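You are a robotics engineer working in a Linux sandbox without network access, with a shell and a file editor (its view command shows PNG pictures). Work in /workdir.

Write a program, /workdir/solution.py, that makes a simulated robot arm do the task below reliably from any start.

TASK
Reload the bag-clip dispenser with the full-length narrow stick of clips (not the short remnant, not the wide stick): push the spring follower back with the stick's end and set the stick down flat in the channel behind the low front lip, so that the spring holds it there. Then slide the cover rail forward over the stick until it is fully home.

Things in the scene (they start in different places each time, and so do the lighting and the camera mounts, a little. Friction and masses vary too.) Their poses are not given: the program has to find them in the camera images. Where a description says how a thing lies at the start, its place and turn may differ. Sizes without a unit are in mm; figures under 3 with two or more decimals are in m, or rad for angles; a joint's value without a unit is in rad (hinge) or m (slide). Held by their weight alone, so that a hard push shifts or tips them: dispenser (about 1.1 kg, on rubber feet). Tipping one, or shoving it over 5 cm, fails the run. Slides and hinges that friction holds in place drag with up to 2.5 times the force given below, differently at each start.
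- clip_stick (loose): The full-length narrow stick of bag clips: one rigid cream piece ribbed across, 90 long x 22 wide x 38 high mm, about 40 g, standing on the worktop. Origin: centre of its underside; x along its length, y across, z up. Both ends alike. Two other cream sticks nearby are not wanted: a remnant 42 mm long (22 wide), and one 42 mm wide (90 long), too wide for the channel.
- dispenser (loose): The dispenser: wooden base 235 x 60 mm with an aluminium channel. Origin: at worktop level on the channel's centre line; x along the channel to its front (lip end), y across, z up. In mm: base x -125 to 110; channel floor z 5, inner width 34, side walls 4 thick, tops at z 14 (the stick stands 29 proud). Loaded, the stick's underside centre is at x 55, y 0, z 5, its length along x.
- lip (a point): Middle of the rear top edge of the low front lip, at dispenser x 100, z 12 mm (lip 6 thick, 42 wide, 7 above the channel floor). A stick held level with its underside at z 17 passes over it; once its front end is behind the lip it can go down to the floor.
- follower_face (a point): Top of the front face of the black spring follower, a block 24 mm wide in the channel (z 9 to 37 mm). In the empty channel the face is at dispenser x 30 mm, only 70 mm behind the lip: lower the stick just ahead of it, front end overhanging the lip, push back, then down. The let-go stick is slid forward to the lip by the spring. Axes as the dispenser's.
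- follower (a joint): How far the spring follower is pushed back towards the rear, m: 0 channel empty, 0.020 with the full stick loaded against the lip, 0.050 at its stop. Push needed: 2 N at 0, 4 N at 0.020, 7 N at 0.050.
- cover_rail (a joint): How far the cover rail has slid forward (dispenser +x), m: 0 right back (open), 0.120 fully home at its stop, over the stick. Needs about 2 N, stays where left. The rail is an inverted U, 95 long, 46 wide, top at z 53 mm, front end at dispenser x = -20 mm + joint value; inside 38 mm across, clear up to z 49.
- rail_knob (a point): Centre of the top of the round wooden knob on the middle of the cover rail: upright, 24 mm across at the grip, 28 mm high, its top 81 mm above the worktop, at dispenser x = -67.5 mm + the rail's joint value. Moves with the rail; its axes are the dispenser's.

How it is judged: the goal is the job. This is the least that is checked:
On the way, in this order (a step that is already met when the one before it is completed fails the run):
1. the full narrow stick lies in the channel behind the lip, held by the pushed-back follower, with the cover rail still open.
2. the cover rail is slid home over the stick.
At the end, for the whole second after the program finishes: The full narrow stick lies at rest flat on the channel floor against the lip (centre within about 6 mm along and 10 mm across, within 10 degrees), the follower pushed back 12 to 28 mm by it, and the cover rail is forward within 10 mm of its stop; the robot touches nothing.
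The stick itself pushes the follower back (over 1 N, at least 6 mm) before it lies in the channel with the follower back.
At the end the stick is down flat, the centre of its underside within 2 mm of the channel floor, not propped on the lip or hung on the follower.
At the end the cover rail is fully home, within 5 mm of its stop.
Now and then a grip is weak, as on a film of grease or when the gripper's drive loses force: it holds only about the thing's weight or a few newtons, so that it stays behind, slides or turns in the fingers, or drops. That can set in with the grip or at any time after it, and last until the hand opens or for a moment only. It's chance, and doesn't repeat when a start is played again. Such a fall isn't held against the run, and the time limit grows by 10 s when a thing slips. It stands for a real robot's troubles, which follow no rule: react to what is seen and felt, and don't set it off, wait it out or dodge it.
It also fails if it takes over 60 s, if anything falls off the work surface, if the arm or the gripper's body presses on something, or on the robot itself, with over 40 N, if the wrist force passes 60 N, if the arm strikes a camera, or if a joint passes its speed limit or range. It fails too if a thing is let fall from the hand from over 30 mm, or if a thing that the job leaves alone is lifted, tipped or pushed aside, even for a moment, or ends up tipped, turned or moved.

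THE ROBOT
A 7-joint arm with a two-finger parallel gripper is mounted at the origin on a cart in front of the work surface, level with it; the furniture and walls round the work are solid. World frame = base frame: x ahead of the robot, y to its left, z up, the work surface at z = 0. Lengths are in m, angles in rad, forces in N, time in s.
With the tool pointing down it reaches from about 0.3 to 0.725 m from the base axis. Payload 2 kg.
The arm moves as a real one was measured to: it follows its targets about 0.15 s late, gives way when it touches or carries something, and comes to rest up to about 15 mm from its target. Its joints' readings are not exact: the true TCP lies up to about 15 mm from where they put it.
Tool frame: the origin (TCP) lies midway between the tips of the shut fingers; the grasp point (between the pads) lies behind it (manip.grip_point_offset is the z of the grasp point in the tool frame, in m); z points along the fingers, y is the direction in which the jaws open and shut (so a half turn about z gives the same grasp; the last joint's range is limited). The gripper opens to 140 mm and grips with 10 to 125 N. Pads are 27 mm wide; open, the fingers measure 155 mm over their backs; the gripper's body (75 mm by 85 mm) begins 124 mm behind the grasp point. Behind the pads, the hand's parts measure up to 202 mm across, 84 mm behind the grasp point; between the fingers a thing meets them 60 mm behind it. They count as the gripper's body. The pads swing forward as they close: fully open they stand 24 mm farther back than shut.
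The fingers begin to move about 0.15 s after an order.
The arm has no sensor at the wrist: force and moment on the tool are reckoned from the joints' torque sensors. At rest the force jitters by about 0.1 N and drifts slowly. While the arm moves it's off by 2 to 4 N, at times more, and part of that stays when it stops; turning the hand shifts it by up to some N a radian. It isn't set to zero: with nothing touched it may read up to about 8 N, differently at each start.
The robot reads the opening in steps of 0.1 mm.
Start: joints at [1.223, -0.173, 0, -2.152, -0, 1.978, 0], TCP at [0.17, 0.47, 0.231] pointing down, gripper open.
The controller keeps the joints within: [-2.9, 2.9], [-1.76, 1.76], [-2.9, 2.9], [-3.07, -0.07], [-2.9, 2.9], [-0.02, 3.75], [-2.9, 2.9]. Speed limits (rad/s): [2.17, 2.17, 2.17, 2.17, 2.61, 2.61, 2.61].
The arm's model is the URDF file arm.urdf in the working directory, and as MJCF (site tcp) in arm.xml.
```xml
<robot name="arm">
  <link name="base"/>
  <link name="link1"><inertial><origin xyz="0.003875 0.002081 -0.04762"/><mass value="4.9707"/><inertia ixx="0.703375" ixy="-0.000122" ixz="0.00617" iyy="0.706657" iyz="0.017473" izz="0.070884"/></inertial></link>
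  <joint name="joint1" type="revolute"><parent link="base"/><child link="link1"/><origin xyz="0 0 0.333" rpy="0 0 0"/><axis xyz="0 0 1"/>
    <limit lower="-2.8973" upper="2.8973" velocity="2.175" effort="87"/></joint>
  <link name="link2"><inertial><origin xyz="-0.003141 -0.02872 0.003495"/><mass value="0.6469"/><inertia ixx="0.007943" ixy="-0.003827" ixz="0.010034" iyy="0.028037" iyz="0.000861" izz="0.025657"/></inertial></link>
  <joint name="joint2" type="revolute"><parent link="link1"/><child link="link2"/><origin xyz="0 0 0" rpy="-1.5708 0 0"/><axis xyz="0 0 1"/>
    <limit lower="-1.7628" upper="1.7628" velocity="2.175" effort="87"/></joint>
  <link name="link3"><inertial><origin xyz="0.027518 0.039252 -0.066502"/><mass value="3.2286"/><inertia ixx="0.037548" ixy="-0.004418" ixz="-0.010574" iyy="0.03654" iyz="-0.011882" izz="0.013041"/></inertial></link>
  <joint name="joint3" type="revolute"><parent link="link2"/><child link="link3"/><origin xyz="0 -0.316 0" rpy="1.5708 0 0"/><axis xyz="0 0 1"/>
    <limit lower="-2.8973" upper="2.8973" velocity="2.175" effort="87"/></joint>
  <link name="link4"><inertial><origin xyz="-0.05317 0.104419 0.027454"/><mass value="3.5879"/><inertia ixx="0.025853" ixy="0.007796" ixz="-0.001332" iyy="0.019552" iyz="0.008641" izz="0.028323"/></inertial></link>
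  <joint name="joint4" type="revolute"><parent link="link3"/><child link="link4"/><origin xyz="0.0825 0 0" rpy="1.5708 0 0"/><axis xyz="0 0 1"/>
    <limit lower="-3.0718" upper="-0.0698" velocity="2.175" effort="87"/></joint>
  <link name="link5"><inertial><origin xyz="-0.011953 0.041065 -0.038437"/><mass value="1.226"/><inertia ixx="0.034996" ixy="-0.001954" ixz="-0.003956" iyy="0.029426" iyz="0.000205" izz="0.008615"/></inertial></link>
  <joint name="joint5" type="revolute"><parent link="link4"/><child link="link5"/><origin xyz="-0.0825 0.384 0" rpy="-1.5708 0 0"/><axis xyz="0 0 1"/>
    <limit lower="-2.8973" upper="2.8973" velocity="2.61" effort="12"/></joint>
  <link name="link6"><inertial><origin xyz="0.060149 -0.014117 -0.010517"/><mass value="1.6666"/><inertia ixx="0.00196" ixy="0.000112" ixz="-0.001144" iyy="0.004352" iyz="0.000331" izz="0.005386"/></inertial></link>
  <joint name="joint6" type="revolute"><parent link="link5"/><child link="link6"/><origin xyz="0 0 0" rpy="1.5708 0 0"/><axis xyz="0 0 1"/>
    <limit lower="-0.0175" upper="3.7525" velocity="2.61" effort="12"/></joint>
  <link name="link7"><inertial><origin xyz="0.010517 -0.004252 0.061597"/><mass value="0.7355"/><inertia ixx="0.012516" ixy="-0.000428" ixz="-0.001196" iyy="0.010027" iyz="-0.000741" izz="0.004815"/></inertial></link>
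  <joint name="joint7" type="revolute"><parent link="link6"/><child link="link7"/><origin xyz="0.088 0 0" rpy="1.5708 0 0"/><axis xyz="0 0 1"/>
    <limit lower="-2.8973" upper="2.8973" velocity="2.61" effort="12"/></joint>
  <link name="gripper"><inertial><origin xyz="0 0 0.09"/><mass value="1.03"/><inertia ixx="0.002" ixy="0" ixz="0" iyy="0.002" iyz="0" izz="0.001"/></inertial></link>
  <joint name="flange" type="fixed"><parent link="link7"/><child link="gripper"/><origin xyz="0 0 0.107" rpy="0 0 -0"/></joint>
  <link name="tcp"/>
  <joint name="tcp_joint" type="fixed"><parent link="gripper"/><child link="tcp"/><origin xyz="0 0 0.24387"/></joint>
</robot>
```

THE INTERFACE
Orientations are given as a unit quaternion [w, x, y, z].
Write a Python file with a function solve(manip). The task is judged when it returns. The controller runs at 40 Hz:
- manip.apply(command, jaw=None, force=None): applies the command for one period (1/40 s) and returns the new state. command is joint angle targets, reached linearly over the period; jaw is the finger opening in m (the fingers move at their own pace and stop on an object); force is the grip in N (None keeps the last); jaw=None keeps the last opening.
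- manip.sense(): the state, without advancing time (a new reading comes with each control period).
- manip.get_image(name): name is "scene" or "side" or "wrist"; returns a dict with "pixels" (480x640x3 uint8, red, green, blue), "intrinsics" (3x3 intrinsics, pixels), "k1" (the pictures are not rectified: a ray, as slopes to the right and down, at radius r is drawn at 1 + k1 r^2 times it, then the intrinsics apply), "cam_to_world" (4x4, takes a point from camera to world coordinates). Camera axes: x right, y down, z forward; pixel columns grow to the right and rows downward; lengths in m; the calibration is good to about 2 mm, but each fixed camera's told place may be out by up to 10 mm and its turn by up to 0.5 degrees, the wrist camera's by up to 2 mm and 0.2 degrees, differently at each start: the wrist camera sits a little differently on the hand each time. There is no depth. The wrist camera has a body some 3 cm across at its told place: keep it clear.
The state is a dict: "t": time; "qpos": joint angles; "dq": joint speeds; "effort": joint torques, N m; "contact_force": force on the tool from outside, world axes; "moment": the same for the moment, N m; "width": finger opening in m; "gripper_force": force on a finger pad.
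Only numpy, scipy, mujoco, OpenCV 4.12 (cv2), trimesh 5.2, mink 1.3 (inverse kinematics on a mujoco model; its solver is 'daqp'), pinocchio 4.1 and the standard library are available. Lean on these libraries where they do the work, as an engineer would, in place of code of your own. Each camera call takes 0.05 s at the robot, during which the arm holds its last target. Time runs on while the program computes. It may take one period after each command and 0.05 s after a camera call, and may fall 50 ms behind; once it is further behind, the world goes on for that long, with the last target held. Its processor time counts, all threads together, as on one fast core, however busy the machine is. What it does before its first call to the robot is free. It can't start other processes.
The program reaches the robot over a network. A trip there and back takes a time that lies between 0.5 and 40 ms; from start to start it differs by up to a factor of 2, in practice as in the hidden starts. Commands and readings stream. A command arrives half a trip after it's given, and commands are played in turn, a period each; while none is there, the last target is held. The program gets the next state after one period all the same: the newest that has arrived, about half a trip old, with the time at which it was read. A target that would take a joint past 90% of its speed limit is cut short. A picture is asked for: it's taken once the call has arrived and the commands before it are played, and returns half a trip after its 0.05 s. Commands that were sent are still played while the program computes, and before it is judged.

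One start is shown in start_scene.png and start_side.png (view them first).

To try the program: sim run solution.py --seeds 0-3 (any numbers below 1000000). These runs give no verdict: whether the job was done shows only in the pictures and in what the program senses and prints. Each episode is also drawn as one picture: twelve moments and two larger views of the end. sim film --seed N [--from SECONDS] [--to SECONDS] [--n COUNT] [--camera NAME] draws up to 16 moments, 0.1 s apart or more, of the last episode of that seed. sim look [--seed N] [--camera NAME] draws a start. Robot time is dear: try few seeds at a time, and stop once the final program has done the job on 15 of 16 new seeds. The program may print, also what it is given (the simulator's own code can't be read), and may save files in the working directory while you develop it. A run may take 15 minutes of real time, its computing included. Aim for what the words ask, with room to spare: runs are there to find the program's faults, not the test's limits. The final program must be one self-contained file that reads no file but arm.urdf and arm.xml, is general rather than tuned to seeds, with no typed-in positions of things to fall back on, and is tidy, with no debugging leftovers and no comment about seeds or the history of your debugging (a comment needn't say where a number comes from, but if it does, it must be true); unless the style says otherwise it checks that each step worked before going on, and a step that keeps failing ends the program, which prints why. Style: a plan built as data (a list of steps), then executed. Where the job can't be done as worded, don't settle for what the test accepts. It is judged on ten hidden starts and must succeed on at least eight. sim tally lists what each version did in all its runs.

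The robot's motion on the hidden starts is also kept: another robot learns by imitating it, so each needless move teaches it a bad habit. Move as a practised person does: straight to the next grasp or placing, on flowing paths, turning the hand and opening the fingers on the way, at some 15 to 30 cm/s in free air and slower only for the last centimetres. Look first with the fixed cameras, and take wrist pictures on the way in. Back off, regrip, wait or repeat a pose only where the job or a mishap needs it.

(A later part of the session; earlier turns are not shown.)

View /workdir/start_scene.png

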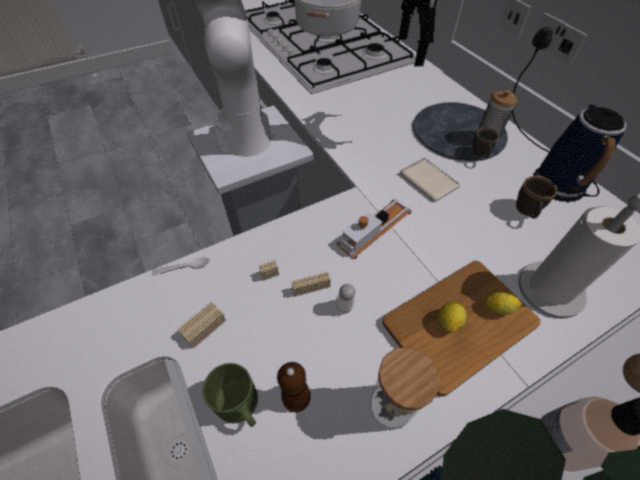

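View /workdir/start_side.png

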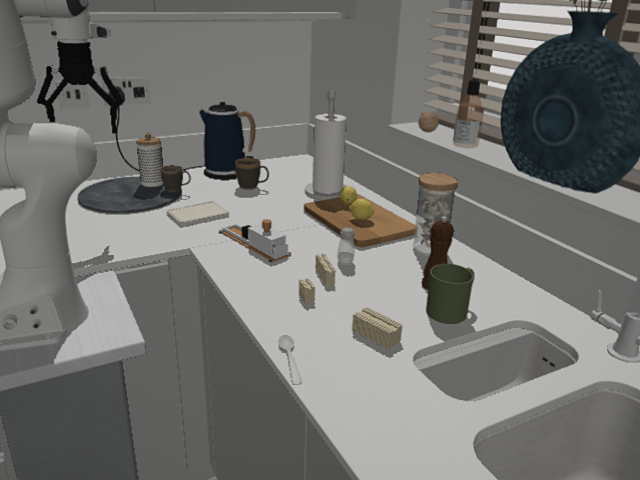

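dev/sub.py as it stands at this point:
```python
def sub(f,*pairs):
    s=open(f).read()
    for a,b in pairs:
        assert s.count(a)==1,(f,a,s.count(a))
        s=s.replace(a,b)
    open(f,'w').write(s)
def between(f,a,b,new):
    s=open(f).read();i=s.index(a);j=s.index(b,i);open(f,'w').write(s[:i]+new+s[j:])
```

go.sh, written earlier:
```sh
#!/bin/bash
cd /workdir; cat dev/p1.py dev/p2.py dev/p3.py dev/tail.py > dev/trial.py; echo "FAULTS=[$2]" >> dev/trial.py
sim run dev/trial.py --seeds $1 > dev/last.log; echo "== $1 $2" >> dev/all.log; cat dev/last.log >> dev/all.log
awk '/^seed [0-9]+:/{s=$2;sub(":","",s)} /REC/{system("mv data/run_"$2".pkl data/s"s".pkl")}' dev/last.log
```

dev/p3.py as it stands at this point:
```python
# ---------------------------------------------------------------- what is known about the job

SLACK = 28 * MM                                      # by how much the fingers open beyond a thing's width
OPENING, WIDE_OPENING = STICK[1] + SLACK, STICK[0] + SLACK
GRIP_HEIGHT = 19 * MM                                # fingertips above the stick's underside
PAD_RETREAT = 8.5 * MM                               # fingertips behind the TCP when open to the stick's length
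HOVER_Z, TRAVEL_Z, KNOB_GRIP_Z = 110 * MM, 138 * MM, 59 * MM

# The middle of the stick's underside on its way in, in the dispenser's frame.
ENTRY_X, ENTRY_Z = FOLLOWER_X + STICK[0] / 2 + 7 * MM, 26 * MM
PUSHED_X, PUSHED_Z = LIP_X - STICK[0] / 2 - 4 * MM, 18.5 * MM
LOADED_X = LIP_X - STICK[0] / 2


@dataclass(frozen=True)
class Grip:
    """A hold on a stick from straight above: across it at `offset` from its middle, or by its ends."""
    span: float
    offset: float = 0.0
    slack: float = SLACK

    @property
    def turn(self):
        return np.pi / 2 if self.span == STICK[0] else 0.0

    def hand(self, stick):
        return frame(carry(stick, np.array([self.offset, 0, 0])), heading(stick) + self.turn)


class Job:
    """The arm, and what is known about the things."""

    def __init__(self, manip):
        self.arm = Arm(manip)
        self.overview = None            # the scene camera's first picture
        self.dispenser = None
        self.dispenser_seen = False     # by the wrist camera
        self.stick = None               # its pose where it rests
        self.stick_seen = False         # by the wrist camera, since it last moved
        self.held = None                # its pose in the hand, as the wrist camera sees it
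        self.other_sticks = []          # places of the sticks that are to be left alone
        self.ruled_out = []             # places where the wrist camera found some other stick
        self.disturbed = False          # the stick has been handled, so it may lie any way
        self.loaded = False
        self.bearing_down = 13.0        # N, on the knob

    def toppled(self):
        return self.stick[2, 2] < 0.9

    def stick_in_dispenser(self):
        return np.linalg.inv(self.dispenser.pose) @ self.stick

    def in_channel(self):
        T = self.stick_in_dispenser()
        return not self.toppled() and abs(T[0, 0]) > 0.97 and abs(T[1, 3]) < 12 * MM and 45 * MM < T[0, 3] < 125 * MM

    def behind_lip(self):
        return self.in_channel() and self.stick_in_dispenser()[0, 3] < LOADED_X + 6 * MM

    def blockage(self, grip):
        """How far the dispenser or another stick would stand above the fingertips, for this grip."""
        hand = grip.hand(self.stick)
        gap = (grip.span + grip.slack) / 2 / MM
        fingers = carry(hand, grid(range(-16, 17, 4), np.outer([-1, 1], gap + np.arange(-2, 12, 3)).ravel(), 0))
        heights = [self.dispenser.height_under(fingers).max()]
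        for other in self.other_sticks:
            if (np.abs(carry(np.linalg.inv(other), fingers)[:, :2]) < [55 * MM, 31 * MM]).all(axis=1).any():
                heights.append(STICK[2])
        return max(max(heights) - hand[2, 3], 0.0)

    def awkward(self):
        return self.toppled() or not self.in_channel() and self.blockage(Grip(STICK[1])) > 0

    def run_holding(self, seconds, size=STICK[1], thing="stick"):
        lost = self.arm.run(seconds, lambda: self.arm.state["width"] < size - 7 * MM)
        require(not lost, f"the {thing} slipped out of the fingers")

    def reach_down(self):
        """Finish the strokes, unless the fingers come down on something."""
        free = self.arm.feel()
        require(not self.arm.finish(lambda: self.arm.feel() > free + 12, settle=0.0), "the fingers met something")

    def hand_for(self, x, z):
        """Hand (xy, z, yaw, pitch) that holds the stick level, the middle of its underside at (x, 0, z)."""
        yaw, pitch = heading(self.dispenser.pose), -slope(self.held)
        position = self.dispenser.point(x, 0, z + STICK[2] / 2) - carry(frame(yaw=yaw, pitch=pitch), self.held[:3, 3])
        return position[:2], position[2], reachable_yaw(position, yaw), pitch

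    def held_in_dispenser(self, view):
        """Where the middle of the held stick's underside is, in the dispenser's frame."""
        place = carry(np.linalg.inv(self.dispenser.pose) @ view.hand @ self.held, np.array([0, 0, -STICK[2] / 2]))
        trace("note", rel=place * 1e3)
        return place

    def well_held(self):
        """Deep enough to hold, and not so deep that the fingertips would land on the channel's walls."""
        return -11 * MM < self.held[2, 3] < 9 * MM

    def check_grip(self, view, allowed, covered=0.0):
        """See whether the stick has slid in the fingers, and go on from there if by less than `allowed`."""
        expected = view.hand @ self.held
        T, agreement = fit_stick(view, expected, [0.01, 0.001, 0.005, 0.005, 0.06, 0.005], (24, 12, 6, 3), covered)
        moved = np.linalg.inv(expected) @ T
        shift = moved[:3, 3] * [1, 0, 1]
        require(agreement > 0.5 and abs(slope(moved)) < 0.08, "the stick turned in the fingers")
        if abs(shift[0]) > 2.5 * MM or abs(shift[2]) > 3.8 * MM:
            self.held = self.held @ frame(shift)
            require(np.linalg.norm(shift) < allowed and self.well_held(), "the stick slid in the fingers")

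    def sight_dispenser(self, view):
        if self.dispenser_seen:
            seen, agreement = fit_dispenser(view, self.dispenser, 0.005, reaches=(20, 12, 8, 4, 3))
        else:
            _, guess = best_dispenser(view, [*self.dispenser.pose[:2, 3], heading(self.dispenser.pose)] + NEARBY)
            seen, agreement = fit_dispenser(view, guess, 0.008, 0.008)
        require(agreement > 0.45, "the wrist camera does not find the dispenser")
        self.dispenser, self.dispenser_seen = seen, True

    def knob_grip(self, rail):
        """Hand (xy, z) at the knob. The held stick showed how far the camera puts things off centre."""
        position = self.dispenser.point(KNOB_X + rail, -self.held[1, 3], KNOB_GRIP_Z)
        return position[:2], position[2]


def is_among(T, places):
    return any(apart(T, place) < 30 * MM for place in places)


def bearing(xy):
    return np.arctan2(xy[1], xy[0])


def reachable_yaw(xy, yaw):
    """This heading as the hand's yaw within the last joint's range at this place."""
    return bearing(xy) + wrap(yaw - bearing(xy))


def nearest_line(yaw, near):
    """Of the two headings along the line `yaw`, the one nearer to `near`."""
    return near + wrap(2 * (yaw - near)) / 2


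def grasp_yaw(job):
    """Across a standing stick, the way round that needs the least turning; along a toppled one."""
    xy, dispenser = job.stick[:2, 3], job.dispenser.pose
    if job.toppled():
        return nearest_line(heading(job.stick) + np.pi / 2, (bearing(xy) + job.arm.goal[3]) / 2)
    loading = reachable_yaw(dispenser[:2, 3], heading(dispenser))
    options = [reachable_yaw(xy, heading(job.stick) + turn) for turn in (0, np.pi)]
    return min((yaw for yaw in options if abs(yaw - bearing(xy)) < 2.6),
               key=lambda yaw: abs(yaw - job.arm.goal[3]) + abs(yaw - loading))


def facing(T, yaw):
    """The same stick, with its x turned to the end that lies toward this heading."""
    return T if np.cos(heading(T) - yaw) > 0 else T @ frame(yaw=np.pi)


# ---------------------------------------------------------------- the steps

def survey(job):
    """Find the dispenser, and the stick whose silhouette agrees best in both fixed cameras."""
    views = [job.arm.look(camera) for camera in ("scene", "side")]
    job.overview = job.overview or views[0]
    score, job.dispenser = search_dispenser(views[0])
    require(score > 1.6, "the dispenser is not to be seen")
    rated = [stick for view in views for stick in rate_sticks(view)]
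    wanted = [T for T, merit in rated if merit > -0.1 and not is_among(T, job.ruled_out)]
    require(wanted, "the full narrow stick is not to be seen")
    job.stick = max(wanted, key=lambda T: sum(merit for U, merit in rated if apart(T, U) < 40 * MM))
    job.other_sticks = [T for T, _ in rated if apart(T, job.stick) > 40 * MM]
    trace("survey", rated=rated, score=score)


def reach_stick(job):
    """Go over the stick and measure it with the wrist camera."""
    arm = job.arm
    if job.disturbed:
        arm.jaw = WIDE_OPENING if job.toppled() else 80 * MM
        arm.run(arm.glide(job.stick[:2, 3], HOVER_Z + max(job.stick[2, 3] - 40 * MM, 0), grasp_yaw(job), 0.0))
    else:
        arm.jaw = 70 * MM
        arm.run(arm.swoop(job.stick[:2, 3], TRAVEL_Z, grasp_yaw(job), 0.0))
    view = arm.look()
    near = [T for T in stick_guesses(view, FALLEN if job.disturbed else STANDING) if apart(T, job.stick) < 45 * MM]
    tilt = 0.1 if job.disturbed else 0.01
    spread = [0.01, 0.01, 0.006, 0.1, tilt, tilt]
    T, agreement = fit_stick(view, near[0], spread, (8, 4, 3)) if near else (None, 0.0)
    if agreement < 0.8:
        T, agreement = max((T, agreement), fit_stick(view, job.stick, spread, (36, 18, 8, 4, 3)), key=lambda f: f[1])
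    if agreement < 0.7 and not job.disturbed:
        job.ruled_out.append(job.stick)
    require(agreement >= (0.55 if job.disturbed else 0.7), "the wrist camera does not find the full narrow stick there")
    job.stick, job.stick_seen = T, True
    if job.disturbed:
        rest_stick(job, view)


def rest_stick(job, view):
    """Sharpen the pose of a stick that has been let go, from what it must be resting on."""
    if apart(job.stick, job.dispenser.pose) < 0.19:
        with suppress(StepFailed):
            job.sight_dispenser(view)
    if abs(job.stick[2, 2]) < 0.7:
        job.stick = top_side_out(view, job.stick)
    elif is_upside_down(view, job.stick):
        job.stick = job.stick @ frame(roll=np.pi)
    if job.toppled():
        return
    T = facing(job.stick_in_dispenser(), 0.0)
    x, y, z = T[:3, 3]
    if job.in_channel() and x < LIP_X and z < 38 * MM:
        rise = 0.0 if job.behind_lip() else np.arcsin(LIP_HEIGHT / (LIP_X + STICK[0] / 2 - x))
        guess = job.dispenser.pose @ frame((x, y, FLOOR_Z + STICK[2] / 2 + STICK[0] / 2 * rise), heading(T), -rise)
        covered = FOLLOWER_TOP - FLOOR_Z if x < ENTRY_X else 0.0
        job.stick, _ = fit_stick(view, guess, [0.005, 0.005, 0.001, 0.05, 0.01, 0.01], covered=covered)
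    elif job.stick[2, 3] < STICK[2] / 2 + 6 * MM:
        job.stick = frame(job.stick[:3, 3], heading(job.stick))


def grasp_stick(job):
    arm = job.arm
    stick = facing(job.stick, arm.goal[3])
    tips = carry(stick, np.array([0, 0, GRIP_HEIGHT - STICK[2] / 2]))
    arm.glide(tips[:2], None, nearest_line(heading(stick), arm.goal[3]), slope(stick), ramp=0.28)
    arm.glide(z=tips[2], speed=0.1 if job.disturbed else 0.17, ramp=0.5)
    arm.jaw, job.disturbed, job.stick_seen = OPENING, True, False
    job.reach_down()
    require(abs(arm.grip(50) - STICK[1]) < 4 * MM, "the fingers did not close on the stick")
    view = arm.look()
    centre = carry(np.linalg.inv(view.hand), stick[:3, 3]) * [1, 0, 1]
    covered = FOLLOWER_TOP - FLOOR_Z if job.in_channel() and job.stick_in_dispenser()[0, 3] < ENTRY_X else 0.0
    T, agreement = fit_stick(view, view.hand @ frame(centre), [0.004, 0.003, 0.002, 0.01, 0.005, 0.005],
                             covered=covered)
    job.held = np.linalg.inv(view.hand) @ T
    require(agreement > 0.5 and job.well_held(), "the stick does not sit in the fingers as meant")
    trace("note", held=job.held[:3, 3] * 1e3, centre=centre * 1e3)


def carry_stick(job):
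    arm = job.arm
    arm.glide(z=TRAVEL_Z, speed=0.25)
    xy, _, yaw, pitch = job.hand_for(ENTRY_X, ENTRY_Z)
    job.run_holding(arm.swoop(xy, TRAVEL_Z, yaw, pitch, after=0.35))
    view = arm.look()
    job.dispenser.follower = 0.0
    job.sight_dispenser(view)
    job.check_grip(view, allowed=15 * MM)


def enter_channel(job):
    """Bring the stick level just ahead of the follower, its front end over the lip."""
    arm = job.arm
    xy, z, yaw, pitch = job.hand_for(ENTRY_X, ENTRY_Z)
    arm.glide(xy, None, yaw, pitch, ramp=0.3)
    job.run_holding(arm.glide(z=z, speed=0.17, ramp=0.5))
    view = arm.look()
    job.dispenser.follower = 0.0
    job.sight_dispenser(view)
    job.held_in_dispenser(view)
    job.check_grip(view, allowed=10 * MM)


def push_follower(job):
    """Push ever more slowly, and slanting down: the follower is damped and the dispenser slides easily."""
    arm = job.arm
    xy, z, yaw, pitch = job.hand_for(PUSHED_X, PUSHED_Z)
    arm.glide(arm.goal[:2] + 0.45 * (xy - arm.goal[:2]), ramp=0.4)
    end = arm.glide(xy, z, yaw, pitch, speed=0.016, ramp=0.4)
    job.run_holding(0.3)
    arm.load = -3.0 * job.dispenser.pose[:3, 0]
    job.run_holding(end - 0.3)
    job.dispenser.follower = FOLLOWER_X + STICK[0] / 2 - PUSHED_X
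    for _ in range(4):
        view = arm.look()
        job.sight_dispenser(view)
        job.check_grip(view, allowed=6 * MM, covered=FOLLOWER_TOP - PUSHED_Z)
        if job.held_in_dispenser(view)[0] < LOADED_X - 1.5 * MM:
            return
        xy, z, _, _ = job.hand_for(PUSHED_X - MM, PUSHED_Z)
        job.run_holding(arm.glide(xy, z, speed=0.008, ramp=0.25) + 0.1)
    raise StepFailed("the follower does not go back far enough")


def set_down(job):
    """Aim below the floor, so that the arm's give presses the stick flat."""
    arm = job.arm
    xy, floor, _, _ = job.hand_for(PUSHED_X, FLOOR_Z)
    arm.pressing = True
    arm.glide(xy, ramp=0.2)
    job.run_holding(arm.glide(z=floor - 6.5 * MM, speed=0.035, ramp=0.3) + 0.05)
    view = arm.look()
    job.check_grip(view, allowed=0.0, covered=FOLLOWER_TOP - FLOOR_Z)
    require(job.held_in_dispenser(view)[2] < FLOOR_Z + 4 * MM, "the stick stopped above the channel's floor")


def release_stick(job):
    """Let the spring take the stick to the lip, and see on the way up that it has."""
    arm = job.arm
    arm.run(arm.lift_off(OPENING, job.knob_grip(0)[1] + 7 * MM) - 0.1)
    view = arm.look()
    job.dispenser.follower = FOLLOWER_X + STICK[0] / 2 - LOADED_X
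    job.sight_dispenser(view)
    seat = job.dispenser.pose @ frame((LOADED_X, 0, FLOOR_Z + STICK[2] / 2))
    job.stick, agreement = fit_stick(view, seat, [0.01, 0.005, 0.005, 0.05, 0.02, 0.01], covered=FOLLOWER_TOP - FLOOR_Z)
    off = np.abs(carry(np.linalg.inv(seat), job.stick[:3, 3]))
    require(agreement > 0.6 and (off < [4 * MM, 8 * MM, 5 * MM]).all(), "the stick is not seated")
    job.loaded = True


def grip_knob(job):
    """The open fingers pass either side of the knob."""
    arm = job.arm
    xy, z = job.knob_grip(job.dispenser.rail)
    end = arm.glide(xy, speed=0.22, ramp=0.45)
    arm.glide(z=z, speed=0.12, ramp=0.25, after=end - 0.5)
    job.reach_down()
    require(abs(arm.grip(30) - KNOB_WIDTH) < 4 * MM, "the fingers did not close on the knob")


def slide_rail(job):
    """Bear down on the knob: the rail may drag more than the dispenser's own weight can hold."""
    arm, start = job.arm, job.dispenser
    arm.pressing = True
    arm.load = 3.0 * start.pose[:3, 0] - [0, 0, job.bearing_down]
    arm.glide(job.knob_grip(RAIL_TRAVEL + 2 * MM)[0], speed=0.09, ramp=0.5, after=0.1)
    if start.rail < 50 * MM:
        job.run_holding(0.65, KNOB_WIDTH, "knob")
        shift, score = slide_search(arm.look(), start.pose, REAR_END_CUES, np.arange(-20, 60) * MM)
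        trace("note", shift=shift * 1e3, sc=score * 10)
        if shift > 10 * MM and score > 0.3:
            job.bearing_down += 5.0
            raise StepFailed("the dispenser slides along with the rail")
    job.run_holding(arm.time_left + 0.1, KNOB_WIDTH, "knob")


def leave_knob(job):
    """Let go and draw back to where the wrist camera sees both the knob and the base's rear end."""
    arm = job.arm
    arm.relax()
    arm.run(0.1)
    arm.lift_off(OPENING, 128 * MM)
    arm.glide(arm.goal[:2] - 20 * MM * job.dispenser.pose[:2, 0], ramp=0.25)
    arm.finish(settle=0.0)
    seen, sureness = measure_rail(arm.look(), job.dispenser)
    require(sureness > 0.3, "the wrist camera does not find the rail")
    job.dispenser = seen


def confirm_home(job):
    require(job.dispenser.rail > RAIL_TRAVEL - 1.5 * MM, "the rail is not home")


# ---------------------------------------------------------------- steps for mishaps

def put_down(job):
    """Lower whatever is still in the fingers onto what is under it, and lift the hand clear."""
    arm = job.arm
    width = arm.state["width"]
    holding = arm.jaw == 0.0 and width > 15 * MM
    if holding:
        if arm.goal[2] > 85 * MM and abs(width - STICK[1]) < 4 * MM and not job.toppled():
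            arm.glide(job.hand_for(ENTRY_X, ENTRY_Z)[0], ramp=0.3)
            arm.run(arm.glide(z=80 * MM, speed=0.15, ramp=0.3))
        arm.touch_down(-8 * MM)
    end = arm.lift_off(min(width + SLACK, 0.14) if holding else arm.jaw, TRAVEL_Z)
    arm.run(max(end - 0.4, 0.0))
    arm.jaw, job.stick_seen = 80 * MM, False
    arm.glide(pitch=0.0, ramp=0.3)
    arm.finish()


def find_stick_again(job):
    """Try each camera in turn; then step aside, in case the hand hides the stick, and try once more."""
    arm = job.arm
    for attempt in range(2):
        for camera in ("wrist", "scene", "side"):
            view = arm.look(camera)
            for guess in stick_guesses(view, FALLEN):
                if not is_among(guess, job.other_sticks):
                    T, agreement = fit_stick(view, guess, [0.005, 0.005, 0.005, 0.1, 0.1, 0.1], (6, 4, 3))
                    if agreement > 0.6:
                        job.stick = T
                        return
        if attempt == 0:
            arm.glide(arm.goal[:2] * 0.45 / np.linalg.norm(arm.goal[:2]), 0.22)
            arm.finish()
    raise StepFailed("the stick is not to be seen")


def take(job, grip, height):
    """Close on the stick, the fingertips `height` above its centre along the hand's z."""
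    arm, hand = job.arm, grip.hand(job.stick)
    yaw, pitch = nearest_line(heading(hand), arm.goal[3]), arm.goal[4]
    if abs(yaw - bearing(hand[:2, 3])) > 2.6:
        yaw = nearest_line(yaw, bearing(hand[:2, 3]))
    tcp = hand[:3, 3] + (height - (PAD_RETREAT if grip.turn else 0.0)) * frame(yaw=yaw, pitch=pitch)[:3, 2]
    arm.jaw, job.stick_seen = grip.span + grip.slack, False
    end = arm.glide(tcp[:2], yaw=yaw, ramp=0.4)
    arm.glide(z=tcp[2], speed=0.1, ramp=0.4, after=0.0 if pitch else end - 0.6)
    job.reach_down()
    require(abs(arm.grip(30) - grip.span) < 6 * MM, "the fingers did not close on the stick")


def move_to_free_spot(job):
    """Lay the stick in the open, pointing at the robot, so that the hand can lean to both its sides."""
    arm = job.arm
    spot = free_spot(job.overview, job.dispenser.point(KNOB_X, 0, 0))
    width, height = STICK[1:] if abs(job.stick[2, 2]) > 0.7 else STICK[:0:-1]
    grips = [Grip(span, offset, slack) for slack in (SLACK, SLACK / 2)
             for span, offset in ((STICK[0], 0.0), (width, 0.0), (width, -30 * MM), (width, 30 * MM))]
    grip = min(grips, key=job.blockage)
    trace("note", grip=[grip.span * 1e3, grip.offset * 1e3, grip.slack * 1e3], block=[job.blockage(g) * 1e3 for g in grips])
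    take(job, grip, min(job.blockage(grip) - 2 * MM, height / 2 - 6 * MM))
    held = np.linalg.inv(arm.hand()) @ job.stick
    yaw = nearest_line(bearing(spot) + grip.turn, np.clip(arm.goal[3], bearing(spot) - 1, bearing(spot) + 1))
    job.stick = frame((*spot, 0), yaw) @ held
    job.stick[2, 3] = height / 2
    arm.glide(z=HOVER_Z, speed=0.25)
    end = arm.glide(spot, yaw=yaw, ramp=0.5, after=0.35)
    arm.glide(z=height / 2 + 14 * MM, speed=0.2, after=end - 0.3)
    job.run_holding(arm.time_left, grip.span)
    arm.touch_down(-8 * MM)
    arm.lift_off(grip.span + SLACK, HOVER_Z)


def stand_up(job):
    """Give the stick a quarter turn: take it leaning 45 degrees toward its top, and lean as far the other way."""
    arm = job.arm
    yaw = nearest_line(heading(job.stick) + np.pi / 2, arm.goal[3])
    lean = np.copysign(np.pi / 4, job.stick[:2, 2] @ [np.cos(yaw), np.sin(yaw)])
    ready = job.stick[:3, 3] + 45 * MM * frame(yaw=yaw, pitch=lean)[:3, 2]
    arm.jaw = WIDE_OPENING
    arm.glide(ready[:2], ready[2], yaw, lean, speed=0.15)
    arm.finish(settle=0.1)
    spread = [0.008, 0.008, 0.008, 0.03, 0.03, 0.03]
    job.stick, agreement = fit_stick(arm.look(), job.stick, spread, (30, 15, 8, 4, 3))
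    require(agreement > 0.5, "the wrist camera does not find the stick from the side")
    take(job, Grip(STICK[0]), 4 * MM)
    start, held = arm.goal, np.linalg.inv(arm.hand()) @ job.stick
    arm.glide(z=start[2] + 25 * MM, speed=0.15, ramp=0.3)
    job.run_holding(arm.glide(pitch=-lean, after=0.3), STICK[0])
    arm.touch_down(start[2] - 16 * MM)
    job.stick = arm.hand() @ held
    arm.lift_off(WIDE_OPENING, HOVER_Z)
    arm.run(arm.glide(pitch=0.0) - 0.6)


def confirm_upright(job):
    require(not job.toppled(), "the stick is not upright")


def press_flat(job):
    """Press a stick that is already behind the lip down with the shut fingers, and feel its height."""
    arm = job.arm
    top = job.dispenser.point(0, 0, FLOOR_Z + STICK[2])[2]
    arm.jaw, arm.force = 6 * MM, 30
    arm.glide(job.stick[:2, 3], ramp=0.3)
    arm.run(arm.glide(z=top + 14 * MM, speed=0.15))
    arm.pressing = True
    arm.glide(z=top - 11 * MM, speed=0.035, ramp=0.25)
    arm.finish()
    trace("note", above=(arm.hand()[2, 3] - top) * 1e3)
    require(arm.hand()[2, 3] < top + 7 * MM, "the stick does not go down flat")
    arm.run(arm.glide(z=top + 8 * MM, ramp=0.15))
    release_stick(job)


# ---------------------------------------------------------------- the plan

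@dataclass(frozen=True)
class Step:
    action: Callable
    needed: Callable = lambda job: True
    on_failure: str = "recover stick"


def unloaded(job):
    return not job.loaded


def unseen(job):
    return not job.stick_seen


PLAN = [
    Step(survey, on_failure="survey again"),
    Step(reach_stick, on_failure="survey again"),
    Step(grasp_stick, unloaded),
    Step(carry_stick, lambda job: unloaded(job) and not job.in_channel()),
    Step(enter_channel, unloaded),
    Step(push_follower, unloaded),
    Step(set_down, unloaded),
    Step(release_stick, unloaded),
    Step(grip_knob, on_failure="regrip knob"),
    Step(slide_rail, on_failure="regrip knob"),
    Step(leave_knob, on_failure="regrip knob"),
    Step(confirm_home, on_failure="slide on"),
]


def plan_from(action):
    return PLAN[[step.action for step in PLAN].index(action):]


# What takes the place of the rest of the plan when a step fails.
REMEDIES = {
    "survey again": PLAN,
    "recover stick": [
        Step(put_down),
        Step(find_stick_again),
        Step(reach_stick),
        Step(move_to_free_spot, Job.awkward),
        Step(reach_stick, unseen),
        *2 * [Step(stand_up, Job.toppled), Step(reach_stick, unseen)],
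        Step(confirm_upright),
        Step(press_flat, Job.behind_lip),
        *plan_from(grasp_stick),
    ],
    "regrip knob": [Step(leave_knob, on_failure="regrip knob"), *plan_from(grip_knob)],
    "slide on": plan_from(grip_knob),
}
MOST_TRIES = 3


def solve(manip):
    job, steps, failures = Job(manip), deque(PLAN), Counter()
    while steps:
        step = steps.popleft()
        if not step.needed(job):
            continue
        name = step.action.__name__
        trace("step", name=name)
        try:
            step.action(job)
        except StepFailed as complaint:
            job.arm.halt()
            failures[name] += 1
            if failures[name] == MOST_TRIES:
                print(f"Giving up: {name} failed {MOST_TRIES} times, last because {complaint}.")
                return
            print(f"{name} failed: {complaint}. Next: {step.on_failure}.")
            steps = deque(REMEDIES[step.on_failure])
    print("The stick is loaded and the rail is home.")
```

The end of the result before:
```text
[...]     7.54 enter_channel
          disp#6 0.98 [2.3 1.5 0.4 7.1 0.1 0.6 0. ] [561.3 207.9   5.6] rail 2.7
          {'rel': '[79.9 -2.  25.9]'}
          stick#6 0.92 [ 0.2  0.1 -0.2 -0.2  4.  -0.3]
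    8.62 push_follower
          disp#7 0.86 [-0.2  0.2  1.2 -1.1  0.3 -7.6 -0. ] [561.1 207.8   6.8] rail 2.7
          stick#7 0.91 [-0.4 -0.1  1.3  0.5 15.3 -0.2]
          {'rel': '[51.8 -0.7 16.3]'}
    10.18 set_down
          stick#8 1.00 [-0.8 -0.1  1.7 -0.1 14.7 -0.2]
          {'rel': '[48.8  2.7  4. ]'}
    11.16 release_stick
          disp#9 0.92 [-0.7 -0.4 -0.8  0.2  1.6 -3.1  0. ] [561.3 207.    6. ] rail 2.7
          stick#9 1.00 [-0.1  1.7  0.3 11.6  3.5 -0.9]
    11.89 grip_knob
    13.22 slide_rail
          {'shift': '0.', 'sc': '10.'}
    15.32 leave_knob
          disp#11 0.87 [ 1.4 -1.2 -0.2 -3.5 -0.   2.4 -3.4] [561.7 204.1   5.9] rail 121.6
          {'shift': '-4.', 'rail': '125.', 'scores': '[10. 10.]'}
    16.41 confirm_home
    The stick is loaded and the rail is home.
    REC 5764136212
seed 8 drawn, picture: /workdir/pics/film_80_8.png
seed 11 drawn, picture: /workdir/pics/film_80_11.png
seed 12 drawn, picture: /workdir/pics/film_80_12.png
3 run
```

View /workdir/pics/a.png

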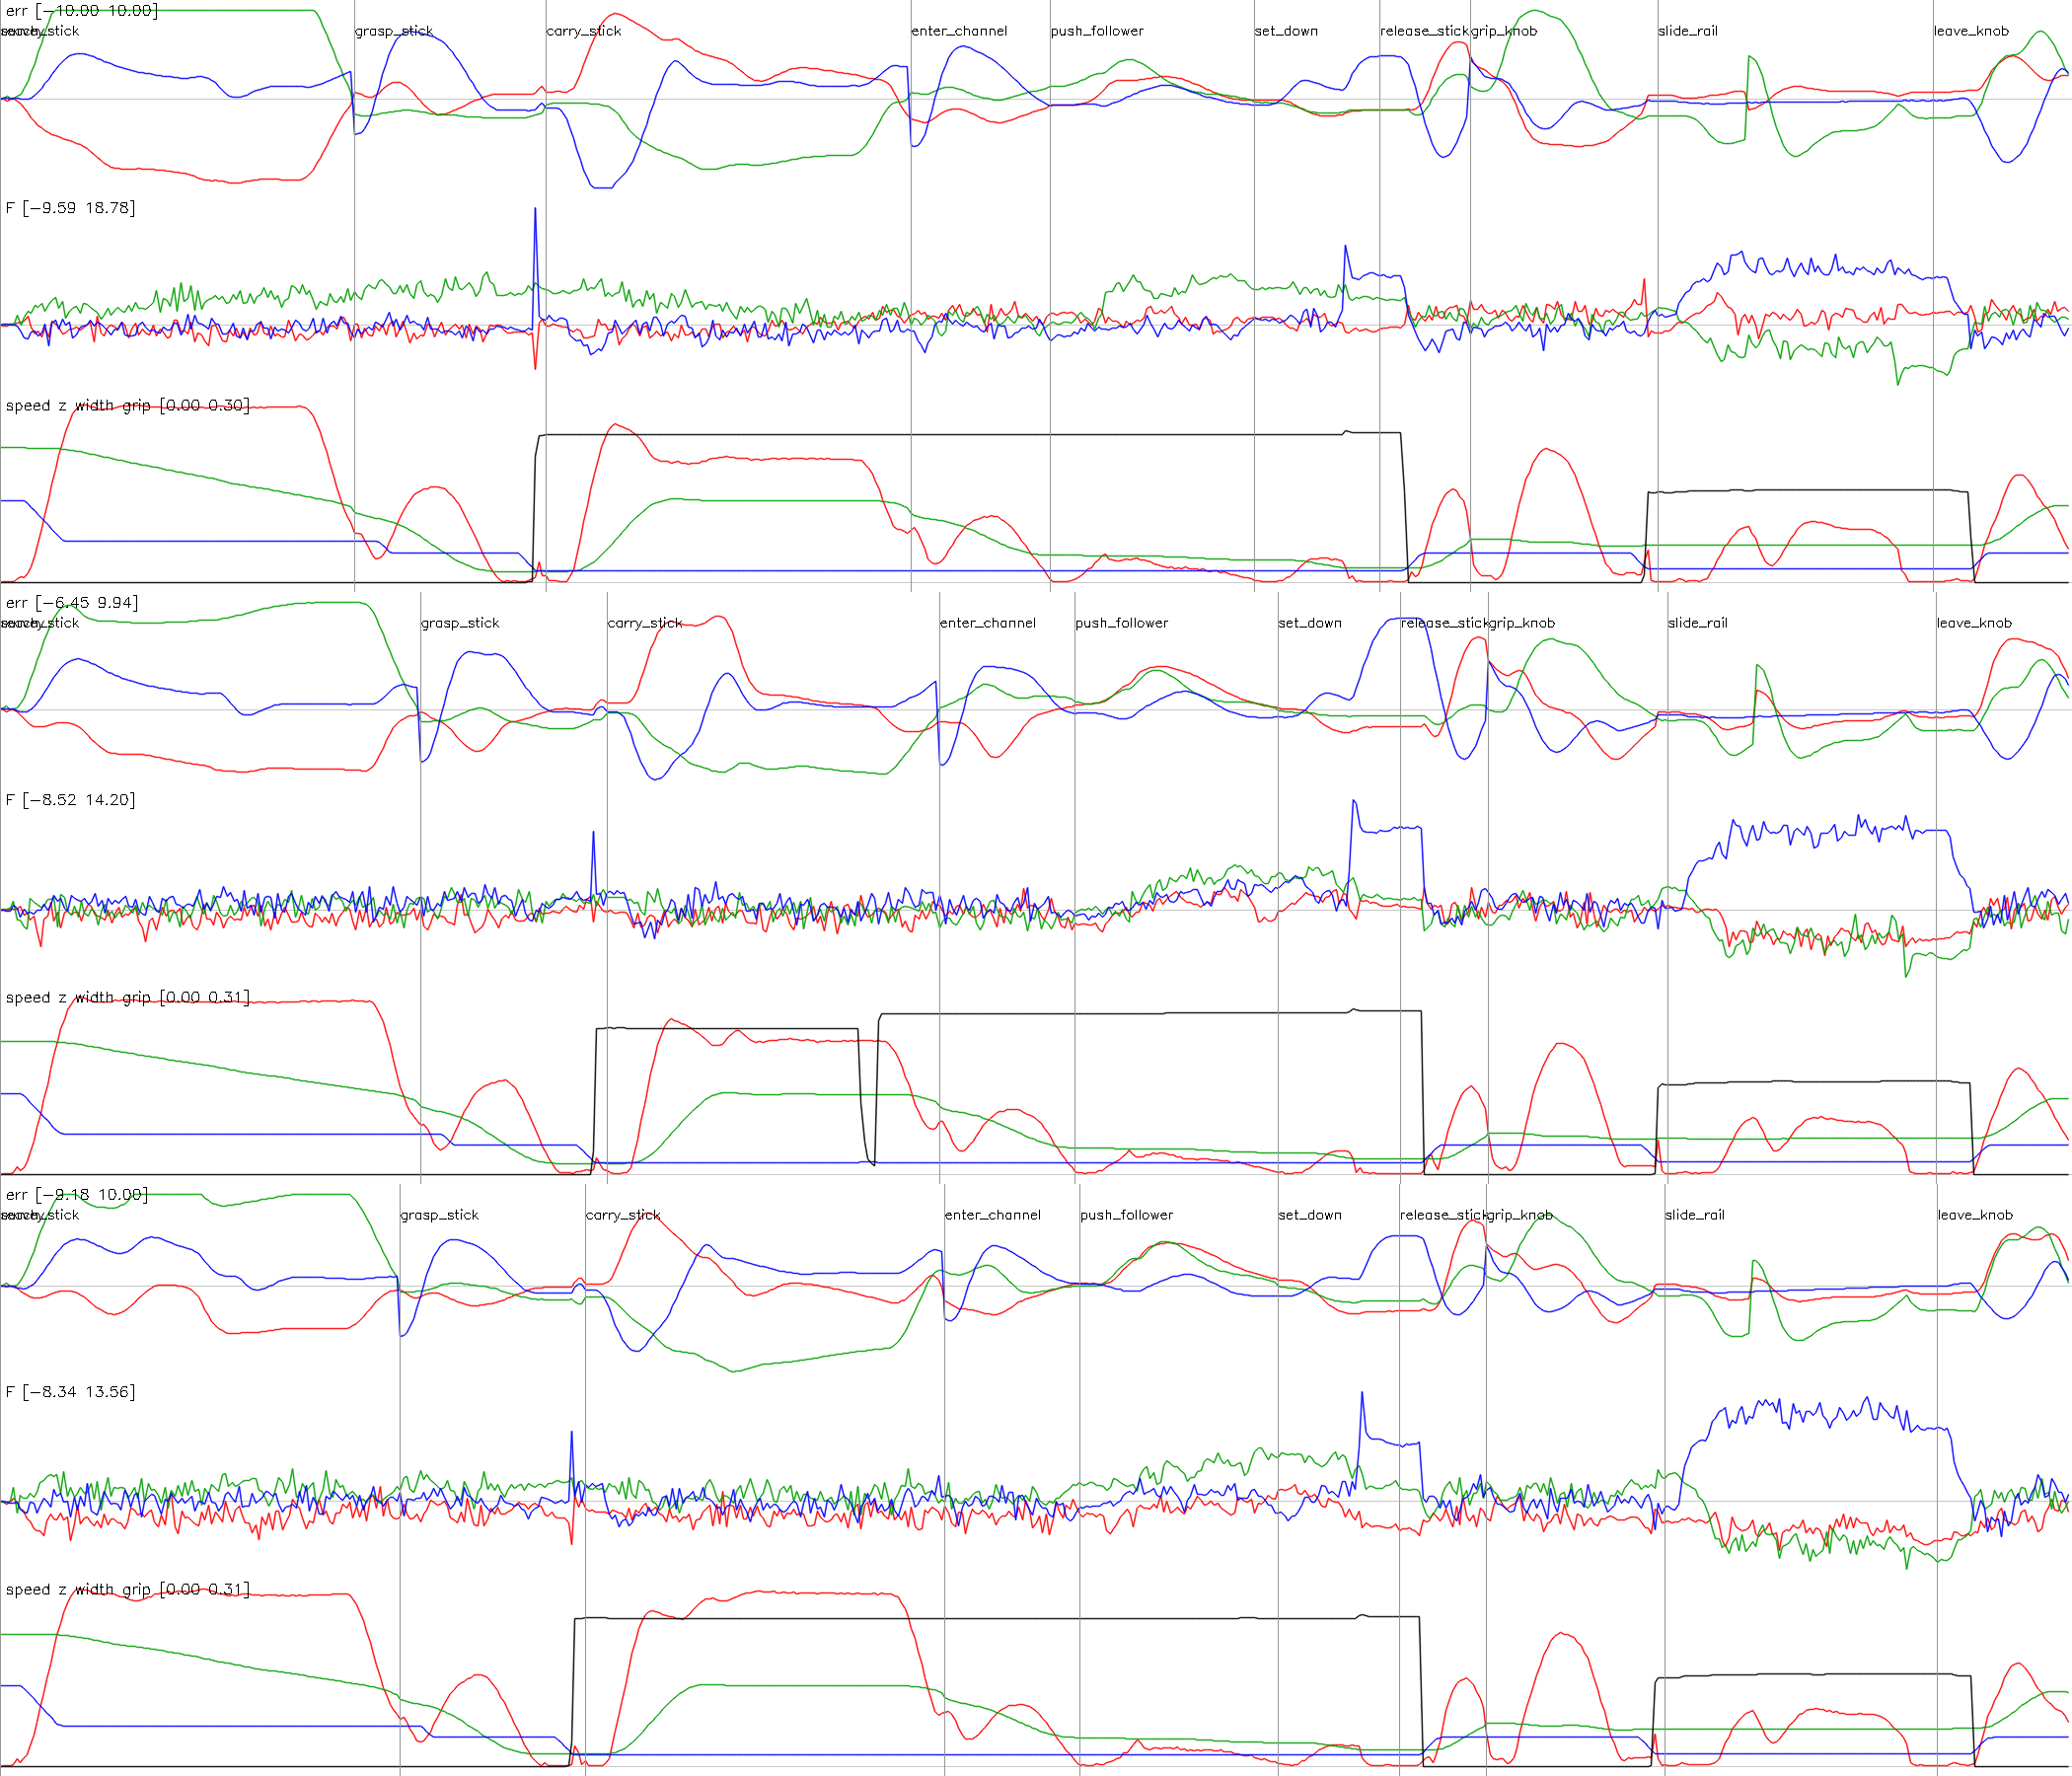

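```bash
cd /workdir/dev && python - <<'E'
from sub import *
sub('p3.py',("or abs(shift[2]) > 3.8 * MM:","or not -2.2 * MM < shift[2] < 4.2 * MM:"))
E
./go.sh 9,12 "('carry_stick',1.1,0.3,0.03)"; cat last.log
```

```text
seed 9: ran (41.98 s, 0.13 s of it while the program computed)
  peaks (forces smoothed over 0.04 s; joint_speed as a share of its limit): {'wrist_N': 18.72, 'joint_speed': 0.77}
  printed:
    0.07 survey
    0.30 reach_stick
          stick#3 1.00 [-1.3 -0.6  1.4 26.6  1.2 -0.1]
    3.47 grasp_stick
          stick#4 0.97 [ 3.6  0.8  1.8 -0.6  0.3  0.8]
          {'held': '[4.5 0.8 2.3]', 'centre': '[0.9 0.  0.4]'}
    4.93 carry_stick
    carry_stick failed: the stick slipped out of the fingers. Next: recover stick.
    6.88 put_down
    8.03 find_stick_again
          stick#5 1.00 [ 0.1 -4.4 -0.3 15.3 11.9 31.9]
    8.13 reach_stick
          stick#6 0.99 [  0.4  -9.9   2.  -23.2  17.5 -44.5]
          disp#6 0.83 [  1.    3.5   3.9 -26.9   0.9   5.3  -1. ] [627.2 105.7   3.9] rail 3.0
          {'seam': '[16.6  2. ]'}
    10.03 move_to_free_spot
          {'grip': '[90.  0. 28.]', 'block': '[0. 0. 0. 0. 0. 0. 0. 0.]'}
    16.23 reach_stick
          stick#7 0.97 [  0.3 -11.2   1.8  -6.7 -18.  -18.6]
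          {'seam': '[11.9 -0.3]'}
    17.12 stand_up
          stick#8 0.88 [-6.9  3.7  2.2 -8.9  1.1 -1.1]
    25.07 reach_stick
          stick#9 1.00 [-1.4  0.1 -8.1 -2.5 51.2  8.3]
          {'ribbing': '[13.6  0.1 15.9]'}
    27.01 confirm_upright
    27.01 grasp_stick
          stick#10 0.97 [ 2.5  0.5 -1.8 -0.4  0.1  0.2]
          {'held': '[ 1.1  0.5 -1.3]', 'centre': '[-1.4  0.   0.5]'}
    28.86 carry_stick
          disp#11 0.89 [-0.7  0.5  4.6 -7.5 -0.6 -9.3 -0. ] [626.9 104.9   8.4] rail 3.0
          stick#11 1.00 [ 0.4  0.  -1.1  0.4 10.9 -0.8]
    31.56 enter_channel
          disp#12 0.86 [ 3.7 -0.5 -1.7  3.5 -0.1 -0.5 -0. ] [626.6 108.6   6.8] rail 3.0
          {'rel': '[78.5  0.4 27.3]'}
          stick#12 1.00 [ 0.2  0.  -0.8  0.5 10.  -0.6]
    32.65 push_follower
          disp#13 0.87 [-1.8  0.1 -0.1 -0.8  0.2 -6.5 -0. ] [626.9 106.8   6.7] rail 2.9
          stick#13 1.00 [-0.4 -0.   0.6  0.4  8.7 -0.8]
          {'rel': '[52.8  0.2 18.6]'}
    34.24 set_down
          stick#14 0.92 [-0.3 -0.2  0.3  0.1 18.8 -0.1]
          {'rel': '[51.   0.2  4.5]'}
    35.26 release_stick
          disp#15 0.97 [-0.3  0.3 -0.4 -1.  -0.4 -0.7 -0. ] [626.7 106.5   6.3] rail 2.9
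          stick#15 0.90 [ 1.9  0.6 -1.5 17.4  5.8 -4. ]
    36.01 grip_knob
    37.36 slide_rail
          {'shift': '0.5', 'sc': '9.8'}
    39.48 leave_knob
          disp#17 0.88 [ 1.4  0.6  0.  -6.   2.1  3.9 -3.1] [626.6 103.8   6.3] rail 122.4
          {'shift': '-4.', 'rail': '125.5', 'scores': '[10. 10.]'}
    40.58 confirm_home
    The stick is loaded and the rail is home.
    REC 5872343177
seed 12: ran (72.24 s, 0.14 s of it while the program computed)
  peaks (forces smoothed over 0.04 s; joint_speed as a share of its limit): {'wrist_N': 13.63, 'joint_speed': 0.91}
  printed:
    0.07 survey
    0.28 reach_stick
          stick#3 1.00 [ 0.9  0.1  2.9 -9.2 -1.   0.4]
    3.33 grasp_stick
          stick#4 1.00 [ 1.6 -0.7  1.   1.9  0.3 -0.6]
          {'held': '[ 0.3 -0.7  0.9]', 'centre': '[-1.3  0.  -0.1]'}
    4.79 carry_stick
    carry_stick failed: the stick slipped out of the fingers. Next: recover stick.
    6.72 put_down
    7.87 find_stick_again
          stick#5 0.96 [ -0.1  -5.1   0.9 -17.1  10.2 -77.1]
    7.94 reach_stick
          stick#6 0.97 [-0.  -9.5 -1.9 29.8 14.2 29.3]
          {'seam': '[-3.3  0.2]'}
    9.32 move_to_free_spot
          {'grip': '[90.  0. 28.]', 'block': '[0. 0. 0. 0. 0. 0. 0. 0.]'}
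    14.80 reach_stick
          stick#7 0.97 [  0.2 -10.4   2.   -6.8 -26.1 -29.8]
          {'seam': '[0.1 0.1]'}
    15.68 stand_up
          stick#8 0.87 [-6.6  3.8  2.7 -8.8  0.9 -1.5]
    23.73 reach_stick
          stick#9 1.00 [-1.8 -0.  -8.1 27.  22.3  9.4]
          {'ribbing': '[3.7 3.3 4.2]'}
    25.67 stand_up
          stick#10 0.92 [ 7.6  4.3  5.5 -0.7 31.7  2. ]
    34.05 reach_stick
          stick#11 0.97 [  0.4 -10.2   2.1 -15.   -0.3 -31.2]
          {'seam': '[0.4 2.2]'}
    34.93 confirm_upright
    confirm_upright failed: the stick is not upright. Next: recover stick.
    35.21 put_down
    36.36 find_stick_again
          stick#12 0.97 [ -0.1  -7.6   1.  -71.7 -10.2 -48. ]
    36.43 reach_stick
          stick#13 0.94 [  0.3 -10.3   2.   -9.9   2.3 -27.5]
          {'seam': '[-0.2  1.7]'}
    37.32 move_to_free_spot
          {'grip': '[90.  0. 28.]', 'block': '[0. 0. 0. 0. 0. 0. 0. 0.]'}
    move_to_free_spot failed: the stick slipped out of the fingers. Next: recover stick.
    40.04 put_down
    41.19 find_stick_again
          stick#14 0.97 [  0.   -9.    1.4 -37.5  -6.  -43.7]
    41.27 reach_stick
          stick#15 0.99 [  0.2 -10.2   1.9 -12.2  -6.7 -29.3]
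          {'seam': '[0.5 4.5]'}
    42.15 move_to_free_spot
          {'grip': '[90.  0. 28.]', 'block': '[0. 0. 0. 0. 0. 0. 0. 0.]'}
    47.62 reach_stick
          stick#16 0.97 [  0.3 -10.2   1.8 -14.4 -31.3  -6.8]
          {'seam': '[-0.4  1.8]'}
    48.51 stand_up
          stick#17 0.87 [ -7.8  -3.4  -3.2 -22.    4.8 -35.4]
    55.96 reach_stick
          stick#18 1.00 [-1.  -0.3 -7.9 14.  47.8 -7.6]
          {'ribbing': '[ 9.6  0.1 10.6]'}
    57.89 confirm_upright
    57.89 grasp_stick
          stick#19 1.00 [ 1.4 -0.8 -1.8  1.2  0.1  0. ]
          {'held': '[ 0.2 -0.8 -1.9]', 'centre': '[-1.2 -0.  -0.1]'}
    59.69 carry_stick
          disp#20 0.99 [ -3.7   2.4   6.2  17.2   1.  -15.9  -1.4] [562.2 205.3   6.2] rail 2.6
          stick#20 0.97 [ 0.3  0.1 -0.7  0.3 17.  -0.6]
    61.95 enter_channel
          disp#21 0.98 [ 2.3  1.4 -0.6  6.9  0.5  0.6  0. ] [561.4 207.9   5.5] rail 2.6
          {'rel': '[78.8 -2.5 27.1]'}
          stick#21 0.95 [ 0.4  0.1 -0.7  0.7 29.7 -0.2]
    63.03 push_follower
          disp#22 0.86 [-0.2  0.2  1.1 -1.5  0.4 -7.3 -0. ] [561.1 207.8   6.7] rail 2.6
          stick#22 0.95 [-0.2 -0.1  0.4  0.3  7.1  0.4]
          {'rel': '[51.9 -0.9 16.6]'}
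    64.62 set_down
          stick#23 0.97 [-0.4 -0.   1.1 -0.1  9.9 -0.1]
          {'rel': '[48.8  2.6  5.2]'}
    65.60 release_stick
          disp#24 0.98 [-0.6 -0.4 -0.7 -0.1  2.5 -2.2  0. ] [561.4 207.1   5.9] rail 2.6
          stick#24 1.00 [-0.4  1.2  1.   8.3  4.7 -2.1]
    66.33 grip_knob
    67.65 slide_rail
          {'shift': '0.', 'sc': '10.'}
    69.76 leave_knob
          disp#26 0.89 [ 1.3 -1.2 -0.1 -3.9 -0.1  1.  -3. ] [561.8 204.2   5.9] rail 121.5
          {'shift': '-4.', 'rail': '124.5', 'scores': '[10. 10.]'}
    70.84 confirm_home
    The stick is loaded and the rail is home.
    REC 5916841417
seed 9 drawn, picture: /workdir/pics/film_82_9.png
seed 12 drawn, picture: /workdir/pics/film_82_12.png
2 run
```

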